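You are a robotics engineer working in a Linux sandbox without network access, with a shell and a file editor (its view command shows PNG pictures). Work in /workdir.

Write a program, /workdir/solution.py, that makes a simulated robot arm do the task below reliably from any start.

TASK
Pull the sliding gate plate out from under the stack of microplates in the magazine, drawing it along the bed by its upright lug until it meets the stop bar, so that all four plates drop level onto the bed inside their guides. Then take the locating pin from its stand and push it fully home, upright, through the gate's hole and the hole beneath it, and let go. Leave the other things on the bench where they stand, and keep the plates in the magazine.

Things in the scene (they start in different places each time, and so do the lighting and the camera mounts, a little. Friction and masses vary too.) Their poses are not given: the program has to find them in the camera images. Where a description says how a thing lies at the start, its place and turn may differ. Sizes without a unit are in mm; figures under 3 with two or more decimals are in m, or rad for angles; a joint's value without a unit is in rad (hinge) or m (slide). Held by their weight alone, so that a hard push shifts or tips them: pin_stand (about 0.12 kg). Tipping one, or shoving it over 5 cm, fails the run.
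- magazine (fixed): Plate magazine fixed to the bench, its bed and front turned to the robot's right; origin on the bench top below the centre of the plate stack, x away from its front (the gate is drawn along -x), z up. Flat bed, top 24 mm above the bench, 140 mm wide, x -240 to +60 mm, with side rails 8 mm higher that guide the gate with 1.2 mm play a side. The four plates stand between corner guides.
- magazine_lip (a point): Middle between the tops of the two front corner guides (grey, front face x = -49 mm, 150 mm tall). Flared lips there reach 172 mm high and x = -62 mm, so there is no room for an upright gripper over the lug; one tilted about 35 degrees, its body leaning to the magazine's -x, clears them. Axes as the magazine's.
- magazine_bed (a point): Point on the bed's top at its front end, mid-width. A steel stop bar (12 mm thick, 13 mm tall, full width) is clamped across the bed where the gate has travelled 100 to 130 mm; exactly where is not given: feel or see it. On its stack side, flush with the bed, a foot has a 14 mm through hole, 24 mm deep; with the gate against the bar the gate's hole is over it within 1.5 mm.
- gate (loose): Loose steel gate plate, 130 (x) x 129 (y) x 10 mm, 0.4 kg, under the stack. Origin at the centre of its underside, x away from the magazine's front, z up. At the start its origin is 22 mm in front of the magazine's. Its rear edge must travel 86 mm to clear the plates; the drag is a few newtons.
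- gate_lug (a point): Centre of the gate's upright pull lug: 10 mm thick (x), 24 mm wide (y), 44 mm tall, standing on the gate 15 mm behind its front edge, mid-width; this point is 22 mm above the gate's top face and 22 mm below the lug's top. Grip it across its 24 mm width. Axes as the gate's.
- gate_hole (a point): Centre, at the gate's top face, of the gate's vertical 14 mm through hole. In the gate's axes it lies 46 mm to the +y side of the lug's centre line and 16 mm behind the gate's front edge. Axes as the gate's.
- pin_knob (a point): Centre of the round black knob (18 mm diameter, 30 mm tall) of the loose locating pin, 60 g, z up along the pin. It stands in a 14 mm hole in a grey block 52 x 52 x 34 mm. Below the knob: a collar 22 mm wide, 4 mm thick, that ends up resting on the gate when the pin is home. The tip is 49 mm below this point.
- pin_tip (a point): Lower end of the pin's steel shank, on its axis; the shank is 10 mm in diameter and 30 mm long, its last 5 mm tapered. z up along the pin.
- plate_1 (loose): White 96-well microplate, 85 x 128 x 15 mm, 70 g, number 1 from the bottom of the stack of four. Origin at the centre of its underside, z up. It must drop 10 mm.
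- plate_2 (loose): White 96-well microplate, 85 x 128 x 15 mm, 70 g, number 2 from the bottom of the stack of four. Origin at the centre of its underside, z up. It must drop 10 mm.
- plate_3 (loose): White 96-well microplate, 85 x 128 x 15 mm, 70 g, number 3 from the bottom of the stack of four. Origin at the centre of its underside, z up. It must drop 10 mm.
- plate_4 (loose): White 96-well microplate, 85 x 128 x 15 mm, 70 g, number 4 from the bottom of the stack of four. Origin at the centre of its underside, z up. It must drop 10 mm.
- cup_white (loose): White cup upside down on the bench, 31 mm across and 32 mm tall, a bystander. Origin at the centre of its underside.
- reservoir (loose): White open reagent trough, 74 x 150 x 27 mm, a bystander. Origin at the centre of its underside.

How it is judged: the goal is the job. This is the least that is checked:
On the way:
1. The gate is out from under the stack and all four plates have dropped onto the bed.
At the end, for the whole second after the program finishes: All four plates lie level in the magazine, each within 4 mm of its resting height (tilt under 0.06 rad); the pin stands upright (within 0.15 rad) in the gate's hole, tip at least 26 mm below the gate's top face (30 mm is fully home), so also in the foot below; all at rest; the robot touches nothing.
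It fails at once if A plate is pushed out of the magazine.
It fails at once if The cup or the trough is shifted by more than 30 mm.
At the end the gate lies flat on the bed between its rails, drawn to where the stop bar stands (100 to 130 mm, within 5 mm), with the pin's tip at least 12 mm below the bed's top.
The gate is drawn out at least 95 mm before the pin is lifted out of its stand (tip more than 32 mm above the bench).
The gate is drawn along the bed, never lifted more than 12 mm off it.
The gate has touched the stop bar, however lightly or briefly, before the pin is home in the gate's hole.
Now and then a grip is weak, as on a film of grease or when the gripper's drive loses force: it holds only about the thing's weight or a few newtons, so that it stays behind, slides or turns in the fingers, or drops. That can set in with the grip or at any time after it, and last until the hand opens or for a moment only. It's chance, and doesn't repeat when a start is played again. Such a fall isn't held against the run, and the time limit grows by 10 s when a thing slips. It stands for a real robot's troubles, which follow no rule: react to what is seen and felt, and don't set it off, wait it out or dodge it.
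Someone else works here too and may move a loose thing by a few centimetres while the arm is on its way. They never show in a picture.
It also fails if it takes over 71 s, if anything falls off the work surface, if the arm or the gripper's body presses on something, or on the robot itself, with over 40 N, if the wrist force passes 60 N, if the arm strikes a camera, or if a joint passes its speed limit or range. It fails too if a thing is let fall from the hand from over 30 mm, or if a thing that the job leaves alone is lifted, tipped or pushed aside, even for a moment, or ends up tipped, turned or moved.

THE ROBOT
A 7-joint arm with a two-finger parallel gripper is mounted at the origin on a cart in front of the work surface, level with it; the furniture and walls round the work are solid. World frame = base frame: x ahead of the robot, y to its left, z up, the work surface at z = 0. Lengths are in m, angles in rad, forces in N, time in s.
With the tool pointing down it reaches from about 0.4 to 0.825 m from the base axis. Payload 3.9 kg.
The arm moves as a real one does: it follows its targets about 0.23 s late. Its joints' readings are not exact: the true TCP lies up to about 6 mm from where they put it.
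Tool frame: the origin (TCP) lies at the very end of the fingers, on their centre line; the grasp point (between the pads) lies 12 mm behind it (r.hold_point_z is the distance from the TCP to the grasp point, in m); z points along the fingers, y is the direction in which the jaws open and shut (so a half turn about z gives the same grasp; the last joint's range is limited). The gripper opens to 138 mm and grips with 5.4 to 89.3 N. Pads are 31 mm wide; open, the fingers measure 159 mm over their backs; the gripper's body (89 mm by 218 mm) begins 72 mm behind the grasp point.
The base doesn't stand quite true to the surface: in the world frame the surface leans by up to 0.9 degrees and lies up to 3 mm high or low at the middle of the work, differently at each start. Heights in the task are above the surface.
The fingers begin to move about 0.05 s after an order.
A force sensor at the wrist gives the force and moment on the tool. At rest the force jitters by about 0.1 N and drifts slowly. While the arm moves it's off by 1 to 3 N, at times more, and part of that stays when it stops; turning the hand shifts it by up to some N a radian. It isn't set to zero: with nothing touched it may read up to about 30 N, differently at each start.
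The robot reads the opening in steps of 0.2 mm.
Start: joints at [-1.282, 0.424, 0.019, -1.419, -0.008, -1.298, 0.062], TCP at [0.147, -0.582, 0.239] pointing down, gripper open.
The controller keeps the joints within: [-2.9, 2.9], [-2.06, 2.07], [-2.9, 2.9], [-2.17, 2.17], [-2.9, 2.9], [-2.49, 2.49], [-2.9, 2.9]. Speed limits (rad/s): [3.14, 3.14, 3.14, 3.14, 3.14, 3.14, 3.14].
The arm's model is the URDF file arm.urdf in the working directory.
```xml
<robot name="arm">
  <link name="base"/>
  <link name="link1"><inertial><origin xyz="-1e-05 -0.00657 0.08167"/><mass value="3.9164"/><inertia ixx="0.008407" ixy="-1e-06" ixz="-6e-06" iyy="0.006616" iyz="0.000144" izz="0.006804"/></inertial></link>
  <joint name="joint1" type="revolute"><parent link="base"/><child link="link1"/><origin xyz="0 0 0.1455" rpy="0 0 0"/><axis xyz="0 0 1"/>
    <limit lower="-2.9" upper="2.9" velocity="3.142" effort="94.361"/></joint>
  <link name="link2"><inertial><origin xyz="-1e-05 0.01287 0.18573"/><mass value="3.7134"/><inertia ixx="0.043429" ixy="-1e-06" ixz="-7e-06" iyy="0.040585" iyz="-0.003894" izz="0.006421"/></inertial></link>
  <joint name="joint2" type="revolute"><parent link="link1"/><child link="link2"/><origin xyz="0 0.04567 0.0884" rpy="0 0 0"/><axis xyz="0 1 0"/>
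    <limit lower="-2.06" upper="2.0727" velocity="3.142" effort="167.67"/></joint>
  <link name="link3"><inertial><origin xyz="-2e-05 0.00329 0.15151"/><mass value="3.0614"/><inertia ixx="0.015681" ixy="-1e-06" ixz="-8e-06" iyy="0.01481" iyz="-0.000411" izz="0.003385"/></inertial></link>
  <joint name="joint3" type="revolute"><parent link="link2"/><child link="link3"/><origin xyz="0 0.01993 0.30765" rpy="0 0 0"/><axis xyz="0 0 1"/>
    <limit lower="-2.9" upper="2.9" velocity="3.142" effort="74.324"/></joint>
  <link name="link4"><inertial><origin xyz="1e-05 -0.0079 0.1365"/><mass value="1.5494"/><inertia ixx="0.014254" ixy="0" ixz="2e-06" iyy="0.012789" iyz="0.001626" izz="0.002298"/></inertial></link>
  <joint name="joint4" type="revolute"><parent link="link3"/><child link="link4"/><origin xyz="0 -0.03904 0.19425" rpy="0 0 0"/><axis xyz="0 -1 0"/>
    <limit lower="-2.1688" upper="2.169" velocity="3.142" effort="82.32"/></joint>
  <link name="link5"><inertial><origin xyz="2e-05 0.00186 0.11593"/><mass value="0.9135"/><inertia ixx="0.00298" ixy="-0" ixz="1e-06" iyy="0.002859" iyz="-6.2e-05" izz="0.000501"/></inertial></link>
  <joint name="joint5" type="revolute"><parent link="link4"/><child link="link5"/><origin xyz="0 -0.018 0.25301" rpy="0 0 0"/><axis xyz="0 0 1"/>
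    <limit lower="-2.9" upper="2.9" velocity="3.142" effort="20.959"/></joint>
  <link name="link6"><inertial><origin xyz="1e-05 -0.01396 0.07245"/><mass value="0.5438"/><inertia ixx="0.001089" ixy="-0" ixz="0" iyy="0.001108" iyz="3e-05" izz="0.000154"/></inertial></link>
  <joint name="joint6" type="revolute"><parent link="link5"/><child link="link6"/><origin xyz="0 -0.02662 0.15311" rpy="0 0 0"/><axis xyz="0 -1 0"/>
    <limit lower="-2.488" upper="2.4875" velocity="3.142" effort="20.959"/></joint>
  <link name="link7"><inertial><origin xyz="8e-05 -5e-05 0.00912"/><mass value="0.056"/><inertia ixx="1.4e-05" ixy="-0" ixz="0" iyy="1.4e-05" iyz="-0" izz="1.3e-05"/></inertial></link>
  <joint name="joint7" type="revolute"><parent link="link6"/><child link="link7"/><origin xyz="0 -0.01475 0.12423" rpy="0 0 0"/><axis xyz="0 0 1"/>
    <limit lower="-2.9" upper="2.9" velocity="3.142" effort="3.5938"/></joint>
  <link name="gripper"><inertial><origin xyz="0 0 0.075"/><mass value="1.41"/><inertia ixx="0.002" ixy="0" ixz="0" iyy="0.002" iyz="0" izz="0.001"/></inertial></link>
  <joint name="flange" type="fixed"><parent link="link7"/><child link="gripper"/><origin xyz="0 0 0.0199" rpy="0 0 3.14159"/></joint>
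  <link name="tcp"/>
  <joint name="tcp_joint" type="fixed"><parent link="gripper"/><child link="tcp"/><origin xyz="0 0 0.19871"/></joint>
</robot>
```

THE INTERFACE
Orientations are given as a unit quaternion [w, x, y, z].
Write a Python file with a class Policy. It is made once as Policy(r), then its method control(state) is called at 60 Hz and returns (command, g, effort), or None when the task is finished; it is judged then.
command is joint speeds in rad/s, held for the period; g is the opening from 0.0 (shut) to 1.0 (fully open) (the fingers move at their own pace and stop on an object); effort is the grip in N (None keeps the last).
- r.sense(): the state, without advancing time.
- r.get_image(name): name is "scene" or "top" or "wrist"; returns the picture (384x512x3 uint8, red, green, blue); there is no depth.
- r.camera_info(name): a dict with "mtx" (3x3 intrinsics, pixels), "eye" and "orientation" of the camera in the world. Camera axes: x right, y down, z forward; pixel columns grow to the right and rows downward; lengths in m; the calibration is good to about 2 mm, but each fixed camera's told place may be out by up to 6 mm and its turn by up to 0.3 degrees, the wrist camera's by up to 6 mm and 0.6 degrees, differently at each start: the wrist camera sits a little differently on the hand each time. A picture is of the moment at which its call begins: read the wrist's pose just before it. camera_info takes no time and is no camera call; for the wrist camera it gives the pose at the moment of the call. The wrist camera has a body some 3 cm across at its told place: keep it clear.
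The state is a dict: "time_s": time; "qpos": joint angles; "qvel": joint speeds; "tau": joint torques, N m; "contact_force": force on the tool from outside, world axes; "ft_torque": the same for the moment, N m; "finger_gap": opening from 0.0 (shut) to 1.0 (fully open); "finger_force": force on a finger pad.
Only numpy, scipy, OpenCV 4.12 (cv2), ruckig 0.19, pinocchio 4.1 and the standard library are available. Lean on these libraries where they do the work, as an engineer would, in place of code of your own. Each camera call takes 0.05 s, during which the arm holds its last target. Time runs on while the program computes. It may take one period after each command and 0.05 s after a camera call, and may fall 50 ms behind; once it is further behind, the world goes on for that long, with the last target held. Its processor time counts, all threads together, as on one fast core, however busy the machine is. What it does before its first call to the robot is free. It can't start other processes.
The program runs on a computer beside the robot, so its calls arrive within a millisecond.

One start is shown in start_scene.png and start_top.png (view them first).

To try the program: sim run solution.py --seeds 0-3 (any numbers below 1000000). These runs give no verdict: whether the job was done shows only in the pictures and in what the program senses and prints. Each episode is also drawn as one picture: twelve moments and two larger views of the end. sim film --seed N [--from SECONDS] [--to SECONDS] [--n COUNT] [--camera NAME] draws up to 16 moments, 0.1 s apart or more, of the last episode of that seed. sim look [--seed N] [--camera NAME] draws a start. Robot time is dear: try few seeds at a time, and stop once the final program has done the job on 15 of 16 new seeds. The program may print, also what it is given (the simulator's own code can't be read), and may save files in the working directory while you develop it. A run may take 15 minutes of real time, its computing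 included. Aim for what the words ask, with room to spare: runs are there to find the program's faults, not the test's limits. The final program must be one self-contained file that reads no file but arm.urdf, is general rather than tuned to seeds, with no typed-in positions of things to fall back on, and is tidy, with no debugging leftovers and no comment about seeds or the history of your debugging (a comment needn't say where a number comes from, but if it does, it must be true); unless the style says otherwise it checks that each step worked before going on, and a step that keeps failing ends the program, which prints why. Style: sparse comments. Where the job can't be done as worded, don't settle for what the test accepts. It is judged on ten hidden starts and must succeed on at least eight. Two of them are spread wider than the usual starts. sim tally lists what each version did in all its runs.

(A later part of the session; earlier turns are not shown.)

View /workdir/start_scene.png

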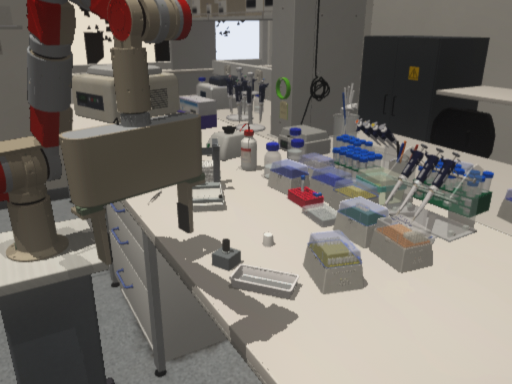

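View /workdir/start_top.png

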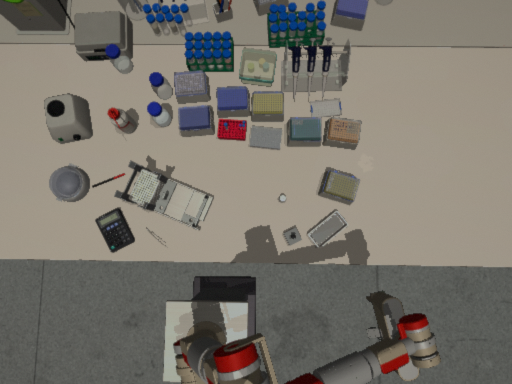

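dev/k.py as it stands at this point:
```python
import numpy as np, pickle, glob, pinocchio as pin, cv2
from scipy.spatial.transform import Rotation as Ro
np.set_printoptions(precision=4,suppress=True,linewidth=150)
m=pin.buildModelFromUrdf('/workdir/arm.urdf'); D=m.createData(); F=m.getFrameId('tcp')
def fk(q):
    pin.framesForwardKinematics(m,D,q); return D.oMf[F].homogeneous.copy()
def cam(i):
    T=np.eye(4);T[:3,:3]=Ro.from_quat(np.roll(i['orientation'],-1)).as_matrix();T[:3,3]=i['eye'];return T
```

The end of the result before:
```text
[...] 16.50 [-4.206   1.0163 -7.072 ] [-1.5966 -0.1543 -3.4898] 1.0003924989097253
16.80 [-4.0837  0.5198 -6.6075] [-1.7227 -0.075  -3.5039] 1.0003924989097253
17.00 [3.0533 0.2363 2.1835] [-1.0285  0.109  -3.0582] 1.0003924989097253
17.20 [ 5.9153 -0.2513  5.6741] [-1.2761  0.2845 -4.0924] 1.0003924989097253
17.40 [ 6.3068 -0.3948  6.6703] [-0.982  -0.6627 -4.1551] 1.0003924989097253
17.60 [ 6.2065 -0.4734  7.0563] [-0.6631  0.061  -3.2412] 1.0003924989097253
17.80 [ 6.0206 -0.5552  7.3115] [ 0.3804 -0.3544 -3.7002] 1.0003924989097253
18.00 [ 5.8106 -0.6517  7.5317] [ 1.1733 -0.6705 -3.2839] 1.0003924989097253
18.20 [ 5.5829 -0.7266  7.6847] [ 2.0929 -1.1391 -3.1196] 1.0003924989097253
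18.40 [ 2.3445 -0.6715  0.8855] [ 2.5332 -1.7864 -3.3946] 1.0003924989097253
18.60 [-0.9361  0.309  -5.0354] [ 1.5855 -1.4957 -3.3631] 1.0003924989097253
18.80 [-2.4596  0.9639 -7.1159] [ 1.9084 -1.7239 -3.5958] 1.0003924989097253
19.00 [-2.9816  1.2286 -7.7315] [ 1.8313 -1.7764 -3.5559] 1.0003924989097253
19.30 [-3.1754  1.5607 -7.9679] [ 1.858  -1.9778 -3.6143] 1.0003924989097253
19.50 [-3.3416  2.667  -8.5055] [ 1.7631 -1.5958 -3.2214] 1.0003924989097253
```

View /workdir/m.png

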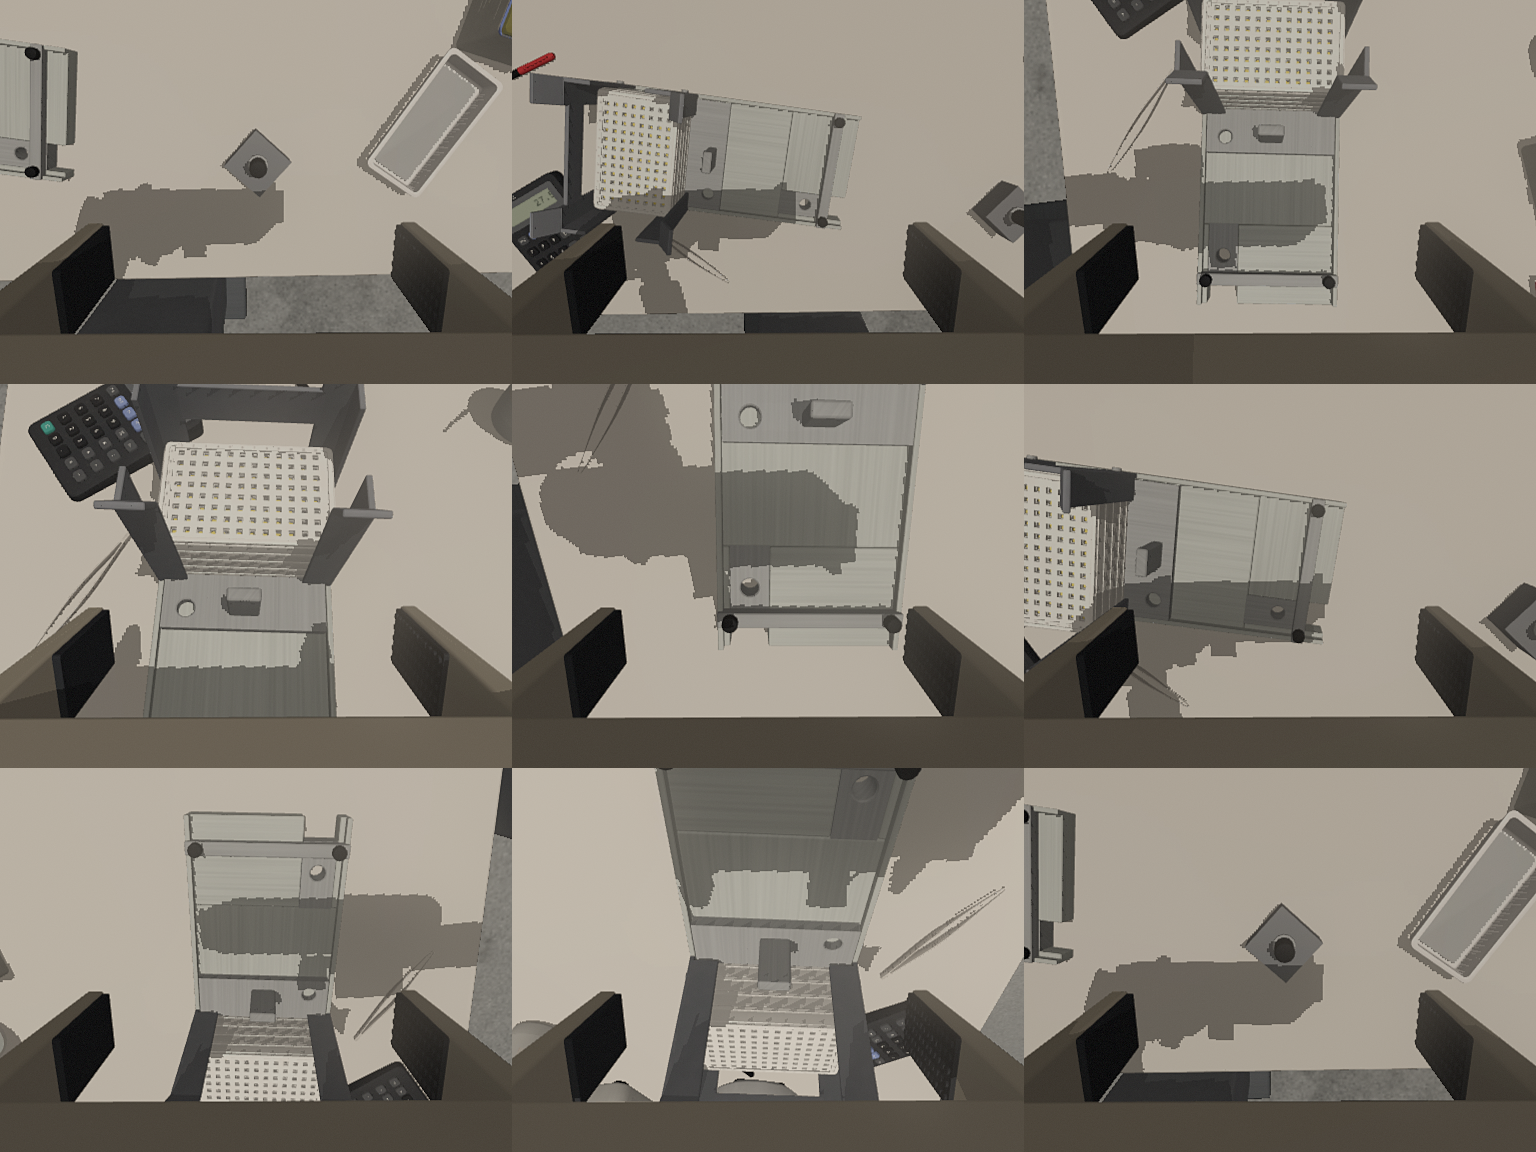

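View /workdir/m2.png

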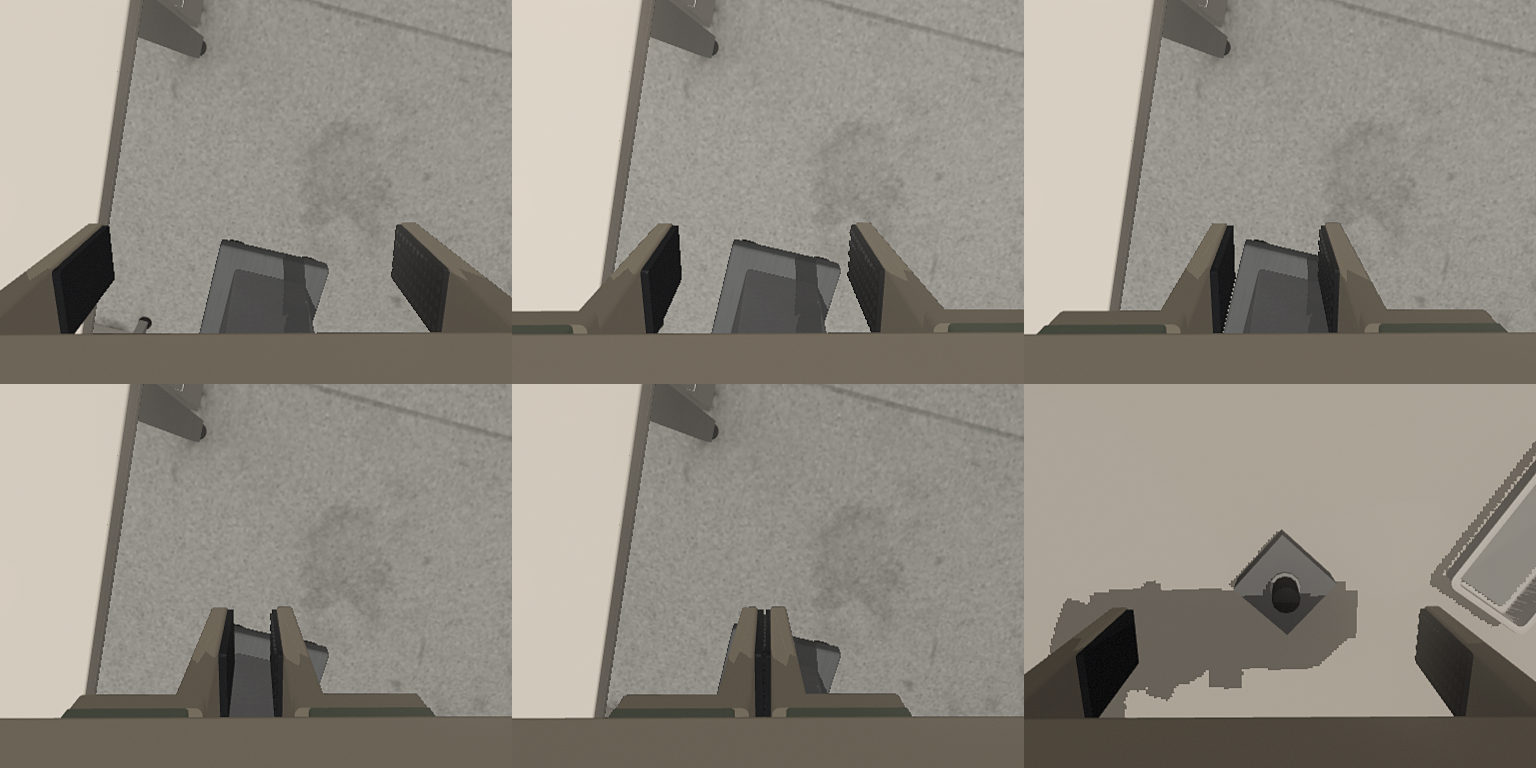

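```bash
cd /workdir/dev; python3 -c "
from k import *
log,sh=pickle.load(open('p1.pkl','rb'))
for st,q in log[::15]: print('%.2f'%st['time_s'],(q-st['qpos'])*1e3,st['qvel'].round(2),st['tau'][[1,3]].round(1))
W=[s for s in sh if s[0]=='wrist']
z=lambda i,x,y:cv2.resize(W[i][3][y:y+200,x:x+256,::-1],None,fx=3,fy=3,interpolation=cv2.INTER_CUBIC)
cv2.imwrite('../m.png',np.vstack([np.hstack([z(9,120,100),z(10,170,0)]),np.hstack([z(10,170,120),z(15,128,130)])]))
"
```

View /workdir/m.png

View /workdir/pics/film_2_1.png

```text
0.00 [0. 0. 0. 0. 0. 0. 0.] [-0.01 -0.03 -0.    0.03 -0.01 -0.01 -0.  ] [-28.   12.1]
0.25 [ 0.1187 -1.1171 -0.1098  0.9966 -0.3154  0.4089 -0.0185] [ 0.01 -0.01  0.    0.02 -0.   -0.04  0.  ] [-28.1  12.1]
0.50 [ 0.1959 -0.8759 -0.0584  0.4608 -0.1186 -0.1531 -0.0387] [-0.    0.02  0.   -0.02  0.   -0.01 -0.  ] [-28.   12.1]
0.75 [ 0.0688 -0.2923 -0.056   0.0989 -0.0843 -0.2491 -0.0418] [-0.    0.01  0.   -0.    0.   -0.   -0.  ] [-28.   12.1]
1.00 [ 0.1186 -0.4712 -0.041   0.289  -0.1009 -0.0767 -0.0482] [ 0.   -0.01  0.    0.01 -0.   -0.    0.  ] [-28.   12.1]
1.25 [ 0.1302 -0.7182 -0.0621  0.4863 -0.1659 -0.0548 -0.0348] [-0. -0. -0.  0. -0.  0. -0.] [-28.   12.1]
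1.55 [ 0.1202 -0.5944 -0.0592  0.3937 -0.1405 -0.0623 -0.0377] [-0. -0. -0.  0. -0.  0.  0.] [-28.   12.1]
1.80 [ 0.1014 -0.6391 -0.0734  0.4226 -0.161  -0.0606 -0.0396] [ 0. -0. -0.  0.  0.  0. -0.] [-28.   12.1]
2.05 [ 0.1228 -0.5933 -0.0485  0.4015 -0.1335 -0.0523 -0.0423] [ 0.  0.  0. -0.  0. -0. -0.] [-28.   12.1]
2.35 [ 0.1227 -0.5976 -0.053   0.4067 -0.1416 -0.0468 -0.0347] [ 0.  0. -0.  0. -0. -0.  0.] [-28.   12.1]
2.60 [ 0.1177 -0.5913 -0.0549  0.3922 -0.1504 -0.0562 -0.0306] [-0.  0.  0.  0.  0. -0. -0.] [-28.   12.1]
2.85 [ 0.0931 -0.5616 -0.0563  0.3637 -0.1394 -0.0608 -0.0394] [ 0.  0. -0. -0.  0.  0.  0.] [-28.   12.1]
3.15 [ 0.1125 -0.5772 -0.0611  0.3884 -0.1425 -0.062  -0.0328] [ 0.  0. -0. -0.  0.  0.  0.] [-28.   12.1]
3.40 [ 0.1172 -0.5733 -0.0513  0.3688 -0.1349 -0.0599 -0.0284] [-0. -0. -0. -0.  0.  0.  0.] [-28.   12.1]
3.65 [ 0.1191 -0.5696 -0.0503  0.3845 -0.1341 -0.0692 -0.0362] [-0.  0. -0.  0.  0.  0.  0.] [-28.   12.1]
3.95 [ 0.1197 -0.5733 -0.061   0.3717 -0.1361 -0.0573 -0.03  ] [ 0. -0.  0. -0. -0.  0.  0.] [-28.   12.1]
4.20 [ 0.1111 -0.5693 -0.0563  0.3599 -0.1396 -0.0689 -0.0389] [ 0.  0. -0. -0.  0.  0. -0.] [-28.   12.1]
4.45 [ 0.1113 -0.5781 -0.0429  0.3758 -0.1423 -0.0659 -0.035 ] [ 0. -0.  0.  0.  0.  0.  0.] [-28.1  12.1]
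4.70 [ 0.1017 -0.577  -0.0548  0.3858 -0.1394 -0.0694 -0.0459] [-0. -0. -0.  0. -0.  0. -0.] [-28.   12.1]
5.00 [ 0.1046 -0.5642 -0.064   0.3766 -0.135  -0.0673 -0.0408] [ 0.  0. -0. -0.  0. -0. -0.] [-28.   12.1]
5.25 [ 0.1057 -0.5736 -0.0508  0.3711 -0.146  -0.0606 -0.0365] [ 0.  0.  0. -0. -0. -0. -0.] [-28.   12.1]
5.50 [ 0.1091 -0.5671 -0.0535  0.3779 -0.1468 -0.0614 -0.0424] [ 0.  0. -0. -0.  0.  0. -0.] [-28.   12.1]
5.80 [ 19.7568 -17.6848  -3.1848 -17.1473   0.6171   3.6584 -19.7865] [ 0.02  0.   -0.01  0.   -0.01 -0.   -0.01] [-43.8  10.8]
6.05 [136.5987 -37.6727   9.3515 -51.9199   3.3934   8.7374 -77.6073] [ 0.46 -0.18 -0.17 -0.17 -0.    0.02 -0.28] [-41.2   6.1]
6.30 [268.8218 -40.8312  10.8818 -57.6166   5.4434   8.458  -97.7747] [ 1.07 -0.2  -0.01 -0.21  0.02  0.03 -0.37] [-40.3   5.9]
6.55 [253.6434 -41.4227  -2.1423 -58.927    6.2832   7.4104 -99.697 ] [ 1.42 -0.2  -0.03 -0.22 -0.01  0.02 -0.43] [-39.6   5.6]
6.80 [112.2788 -37.4801  -5.2188 -55.4529   3.8668   8.7059 -74.3131] [ 0.73 -0.21 -0.01 -0.22 -0.01  0.02 -0.44] [-33.2   6.1]
7.05 [ 11.4274  -3.8184  -0.5121 -20.3267   4.551   12.9844 -16.97  ] [ 0.16 -0.08 -0.03 -0.07 -0.    0.05 -0.11] [-29.6   6.8]
7.30 [ -3.2081   6.5052   5.5525 -10.0908   4.94     5.6781  -3.8236] [ 0.01 -0.02 -0.01 -0.01  0.    0.01 -0.02] [-30.4   6.5]
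7.55 [-3.6623  8.4808  6.2758 -8.3749  4.9603  3.9134 -2.1036] [-0. -0.  0. -0. -0.  0. -0.] [-30.5   6.4]
7.90 [-4.0642  9.3036  6.2628 -7.7668  4.9476  3.047  -1.6736] [ 0.  0.  0. -0. -0. -0.  0.] [-30.5   6.5]
8.15 [ 58.5341  22.4232   6.3159  28.2105   4.424  -19.4201  54.6695] [ 0.02  0.   -0.    0.02  0.01 -0.12  0.15] [-12.2  20.5]
8.40 [185.7858  26.5217  16.6869  40.227    4.6302 -28.1929 178.9142] [ 0.68  0.05 -0.03  0.18  0.02 -0.12  0.54] [-12.   19.8]
8.65 [203.6677  26.9172  13.5425  42.0622   4.2283 -30.7894 198.6352] [ 0.94  0.06  0.08  0.2   0.   -0.09  0.95] [-12.2  19.6]
8.90 [ 76.0698  26.8054   6.5837  33.0122   1.985  -29.262   83.772 ] [ 0.55  0.06  0.    0.18 -0.02 -0.17  0.57] [-12.2  19.6]
9.15 [ 5.81   15.871   6.4536  3.2325  1.9894 -1.7534 12.8197] [ 0.08  0.04 -0.01  0.07 -0.01 -0.08  0.11] [-12.8  19.7]
9.40 [-2.8701 10.3587  6.5939 -5.7464  3.2303  2.5606 -0.0607] [ 0.01  0.01 -0.    0.02 -0.   -0.01  0.02] [-13.   19.9]
9.65 [-3.8505  9.1527  6.6329 -7.582   4.1385  3.1982 -1.8704] [ 0.  0. -0.  0. -0. -0.  0.] [-13.  20.]
10.00 [ -8.4693   9.5473   6.6191 -11.83     8.362    7.1593  -6.0365] [ 0. -0. -0. -0. -0.  0.  0.] [-13.   19.7]
10.25 [-33.5135  10.5101   6.546  -37.9375  41.2479  27.712  -91.918 ] [-0.1  -0.   -0.   -0.08  0.14  0.14 -0.26] [-12.    5.8]
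10.50 [ -38.1599   10.203     6.6376  -40.3261   48.7843   33.7676 -247.9772] [-0.14  0.01 -0.   -0.11  0.18  0.12 -0.82] [-13.    6.7]
10.75 [ -38.8529   10.2002    6.6533  -40.9298   50.1952   34.5045 -331.2983] [-0.14  0.01 -0.   -0.11  0.19  0.13 -1.36] [-13.    6.6]
11.00 [ -38.9418   10.1914    6.671   -41.0219   50.4862   34.6233 -343.4409] [-0.14  0.01 -0.   -0.11  0.19  0.13 -1.51] [-13.    6.5]
11.25 [ -38.9568   10.1948    6.6801  -41.0666   50.6135   34.6497 -332.2558] [-0.15  0.01 -0.   -0.12  0.19  0.13 -1.48] [-13.    6.4]
11.50 [ -38.9558   10.2078    6.6816  -41.107    50.7098   34.656  -234.3321] [-0.15  0.01 -0.   -0.11  0.19  0.13 -1.17] [-13.    6.4]
11.75 [-32.2174  10.2036   6.6817 -36.8905  42.2807  29.0638 -85.1283] [-0.14  0.01 -0.   -0.11  0.11  0.12 -0.53] [-13.    6.3]
12.00 [ -2.1683   9.2135   6.8625 -17.0539  16.8702   9.1368 -15.9622] [-0.06  0.01 -0.04 -0.05  0.07  0.04 -0.11] [-13.1   6.4]
12.25 [-4.0497  9.14    6.6878 -9.999   7.0139  4.2455 -4.1431] [ 0.05 -0.   -0.   -0.01  0.02 -0.01 -0.01] [-12.8   6.2]
12.50 [-10.6827   9.1547   5.611   -8.4711   4.7694   3.3995  -2.3703] [-0.01 -0.   -0.01 -0.   -0.01  0.    0.  ] [-12.6   6.2]
12.85 [-11.7925  15.0469   5.6834 -13.8319  10.7186   9.085   -7.9878] [-0.01  0.   -0.   -0.01  0.    0.02 -0.01] [-12.4   6.1]
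13.10 [-30.1432  46.9473   5.7315 -41.0591  99.9149  37.0675 -97.7811] [-0.1   0.15 -0.   -0.13  0.29  0.13 -0.29] [-12.1   5.6]
13.35 [ -33.9522   54.0629    5.7002  -46.9771  169.1195   35.9547 -170.1956] [-0.13  0.21 -0.   -0.15  0.68  0.21 -0.71] [-14.    5.4]
13.60 [-32.4775  47.8591   5.6364 -43.3717  94.7366  32.0367 -92.0246] [-0.13  0.2  -0.   -0.17  0.51  0.18 -0.52] [-15.6   4.8]
13.85 [ -6.8571  16.4522   5.7225 -15.6971  22.7222   6.2709 -19.1002] [-0.09  0.06 -0.   -0.05  0.13  0.04 -0.13] [-16.9   4.7]
14.10 [ 0.8204 10.4134  7.7979 -9.4161  7.3414  2.9641 -4.4785] [ 0.01  0.01  0.02 -0.01  0.02 -0.01 -0.02] [-16.1   4.4]
14.35 [-5.0051  9.4291  5.7119 -8.3003  4.8221  2.9964 -2.3764] [ 0.02  0.    0.   -0.    0.   -0.   -0.  ] [-16.    4.3]
14.70 [ -4.206    6.5892   5.7157 -10.5174   2.0555   5.4488   0.4202] [-0. -0. -0.  0. -0. -0.  0.] [-16.4   4.3]
14.95 [ 48.6071 -19.4358  10.0873 -24.7672 -78.3271  21.1371  78.9412] [ 0.16 -0.08 -0.07 -0.07 -0.24  0.04  0.24] [-41.3   4.5]
15.20 [  66.1662  -22.2625    6.1816  -28.1376 -212.7947   25.6649  212.5902] [ 0.29 -0.12  0.12 -0.09 -0.81  0.09  0.81] [-37.    4.2]
15.45 [  60.2085  -22.6256    5.5683  -28.2914 -232.284    27.1291  223.4763] [ 0.29 -0.11 -0.01 -0.09 -1.03  0.07  1.03] [-35.7   4.5]
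15.70 [  55.0517  -21.7898    5.6297  -28.2391 -118.5181   26.5982  103.1696] [ 0.27 -0.12  0.01 -0.09 -0.63  0.09  0.61] [-34.5   4.6]
15.95 [ -0.2953  -1.3077   4.5642 -13.6416 -28.4228  11.1314  17.2114] [ 0.09 -0.06 -0.01 -0.04 -0.19  0.03  0.07] [-32.1   4.5]
16.20 [-2.0963  6.7584  5.5331 -8.8132 -1.3699  8.3944  1.0814] [ 0.01 -0.01 -0.    0.   -0.03  0.04  0.02] [-33.    4.6]
16.45 [-3.7712  8.6563  5.5586 -8.1693  3.211   4.7112 -1.6815] [ 0.   -0.    0.   -0.   -0.01  0.01  0.  ] [-32.9   4.7]
16.80 [-5.4699  8.7401  5.5642 -6.6199  4.3029  2.0795 -0.6224] [ 0.  0. -0. -0. -0.  0.  0.] [-33.    4.8]
17.05 [ -9.7465   8.0849   5.5814  26.4523   4.3411 -24.4244  69.4049] [-0.    0.    0.    0.05  0.   -0.11  0.2 ] [-33.6  19.1]
17.30 [-11.2093   8.0954   5.5475  31.5366   4.4693 -32.6061 220.7726] [-0.02 -0.   -0.    0.14 -0.   -0.15  0.8 ] [-33.3  17.6]
17.55 [-11.2865   8.048    5.5487  32.7499   4.4391 -33.8876 317.2055] [-0.02 -0.    0.    0.15  0.   -0.16  1.33] [-33.5  17.9]
17.80 [-11.2826   7.9991   5.556   33.0402   4.4244 -34.0796 330.3129] [-0.02 -0.    0.    0.15  0.   -0.16  1.48] [-33.7  18.2]
18.05 [-11.2911   7.9551   5.5664  33.1923   4.4363 -34.112  231.6307] [-0.02 -0.   -0.    0.15 -0.   -0.16  1.19] [-34.   18.5]
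18.30 [-11.2791   7.9145   5.5681  27.1432   4.4009 -27.6049  82.1157] [-0.02 -0.    0.    0.15 -0.   -0.15  0.56] [-34.2  18.6]
18.55 [-7.8408  8.6754  5.5671  2.3355  4.4233 -3.7957 10.2151] [-0.01 -0.    0.    0.06  0.   -0.05  0.1 ] [-34.1  18.6]
18.80 [-5.4532  8.9073  5.5596 -5.8352  4.3932  2.0641 -1.057 ] [-0.01 -0.   -0.    0.01  0.   -0.01  0.01] [-34.4  18.9]
19.05 [-4.7384  8.9785  5.5648 -7.5579  4.388   3.0538 -2.2162] [-0. -0. -0.  0. -0. -0.  0.] [-34.4  18.9]
19.40 [-9.1526  8.3521  6.5575 -8.6275 10.0757  4.8757  3.7317] [-0.  0.  0. -0.  0.  0.  0.] [-34.9  18.9]
19.65 [-18.7725   8.0021   6.5486 -10.0202  34.3175   9.2579  97.7884] [-0.06 -0.01 -0.   -0.    0.11  0.    0.28] [-34.2  17.3]
19.90 [-19.088    7.9681   6.5827 -11.4026  39.0194   9.4024 254.5037] [-0.06 -0.    0.    0.    0.14  0.01  0.93] [-34.3  15.7]
20.15 [-19.1878   7.9594   6.5998 -12.8087  39.8258   9.5014 329.783 ] [-0.06 -0.   -0.    0.    0.14  0.02  1.38] [-34.3  14.1]
20.40 [-19.1979   7.9585   6.6062 -14.2075  39.9977   9.5399 338.2783] [-0.06 -0.01  0.    0.    0.15  0.02  1.48] [-34.3  12.4]
20.65 [-19.1986   7.979    6.6172 -15.6062  40.0717   9.5875 241.6448] [-0.06 -0.01 -0.   -0.    0.15  0.02  1.26] [-34.2  10.8]
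20.90 [-18.7658   7.9884   6.6205 -17.0022  35.1648   9.6048  90.3046] [-0.06 -0.01 -0.   -0.    0.14  0.02  0.57] [-34.2   9.2]
21.15 [ -8.5631   8.9404   6.6538 -16.5585  12.1645   5.314   14.0057] [-0.02 -0.   -0.   -0.03  0.05  0.01  0.12] [-33.6   5.6]
21.40 [ -5.4516   8.9986   6.6513 -10.2789   5.9287   3.9624   0.1615] [-0.   -0.    0.   -0.01  0.01  0.    0.02] [-34.1   6.1]
21.65 [-4.82    9.006   6.6456 -8.6059  4.788   3.4204 -1.8056] [-0.  0. -0. -0.  0.  0.  0.] [-34.1   6.1]
22.00 [ -8.6477  12.9672   6.6208 -11.976    8.4205   6.7098  -6.0113] [-0.   -0.    0.   -0.    0.    0.01 -0.  ] [-33.3   6. ]
22.25 [-49.185   44.6839   6.5707 -32.0735  92.2195  17.8338 -91.7208] [-0.16  0.12 -0.   -0.1   0.26  0.06 -0.26] [-11.9   5.3]
22.50 [ -59.332    49.0586    6.7208  -35.6422  185.3563   19.6514 -197.6112] [-0.26  0.15 -0.   -0.12  0.7   0.09 -0.78] [-14.    5.5]
22.75 [ -61.349    49.7227    6.6696  -36.4905  159.6979   13.275  -156.9507] [-0.25  0.16 -0.   -0.12  0.73  0.08 -0.8 ] [-15.   5.]
23.00 [-23.7696  29.6963   6.7262 -21.8953  54.8445   5.0469 -41.8437] [-0.21  0.11 -0.   -0.09  0.28  0.06 -0.29] [-16.9   4.9]
23.25 [ -2.2544  13.7316  18.0237 -10.5297  15.1145   1.5692  -8.4231] [ 0.01  0.03  0.04 -0.02  0.08 -0.01 -0.04] [-16.5   4.4]
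23.50 [-7.6283  9.9583  1.1688 -8.5211  6.0709  2.071  -2.2048] [ 0.06  0.    0.01 -0.01  0.02 -0.01  0.  ] [-15.9   4.3]
23.75 [-7.0988  9.1488  1.2426 -8.1581  4.4626  1.7002 -1.2718] [-0.03  0.   -0.01  0.   -0.01  0.02  0.  ] [-16.1   4.2]
24.10 [-21.4431  -8.0916   5.1277  -1.4135 -26.9501  -5.1979 -31.2306] [-0.02 -0.   -0.    0.   -0.01 -0.03 -0.06] [-30.9   7. ]
24.35 [ -36.486   -21.5612    6.0267    7.7655 -101.1466   -8.5904 -162.6624] [-0.14 -0.11 -0.01  0.   -0.4  -0.06 -0.53] [-38.  17.]
24.60 [ -37.7125  -22.7384    6.1337    8.7411 -121.4141   -8.7509 -296.912 ] [-0.14 -0.12  0.    0.04 -0.53 -0.05 -1.17] [-36.7  17. ]
24.85 [ -37.8672  -22.731     6.1199    8.9558 -124.8198   -8.4881 -334.2582] [-0.14 -0.12 -0.    0.04 -0.56 -0.06 -1.47] [-35.7  17.4]
25.10 [ -37.8944  -22.5537    6.0964    9.1496 -125.4991   -8.183  -298.0641] [-0.14 -0.12  0.    0.04 -0.56 -0.05 -1.41] [-34.7  17.7]
25.35 [ -37.0382  -22.3456    6.1147    9.3363 -116.5741   -7.9059 -165.1541] [-0.14 -0.12 -0.    0.04 -0.54 -0.05 -0.91] [-33.5  18.2]
25.60 [-11.4602  -6.9571   6.2758   5.5705 -37.4721  -2.0915 -37.3971] [-0.13 -0.08 -0.04  0.04 -0.22 -0.04 -0.29] [-31.2  18.2]
25.85 [-3.5901  5.3755 10.1739 -3.6456 -4.4769  8.3755 -6.3062] [-0.   -0.02  0.06  0.03 -0.06 -0.01 -0.04] [-31.6  18.6]
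26.10 [-12.8872   8.3524   6.033   -7.0139   2.2105   6.1484  -2.5556] [ 0.01 -0.01  0.01  0.   -0.01  0.01 -0.  ] [-31.8  18.7]
26.35 [-5.4452  8.9091  6.1002 -7.762   4.076   4.237  -1.8893] [-0.03 -0.   -0.    0.   -0.    0.   -0.  ] [-32.   18.8]
26.70 [  0.3312  32.6356   6.1106 -38.0315   4.3997  37.8798  -2.79  ] [-0.01 -0.    0.   -0.    0.    0.07  0.  ] [-10.8   9.5]
26.95 [ -1.5718  47.473    6.1199 -64.3203   4.7446 109.4946  -2.8916] [ 0.    0.14 -0.   -0.24 -0.01  0.43  0.  ] [-11.7   6.3]
27.20 [ -2.4385  37.4738   6.0086 -46.6991   4.838   56.1636  -2.8606] [-0.    0.14  0.   -0.2   0.    0.31 -0.  ] [-14.1   5.4]
27.45 [ -1.8122  15.2237   6.0013 -16.3349   4.8849  12.7865  -2.2401] [-0.    0.04 -0.   -0.05 -0.    0.07 -0.  ] [-14.2   5. ]
27.70 [-3.9106 10.2293  5.9834 -9.7027  4.897   4.6277 -2.2143] [ 0.01  0.01  0.   -0.01  0.    0.01  0.  ] [-13.8   4.7]
27.95 [-4.8285  9.2528  6.002  -8.4188  4.9216  3.412  -1.9392] [ 0.  0. -0. -0. -0.  0.  0.] [-13.7   4.6]
```

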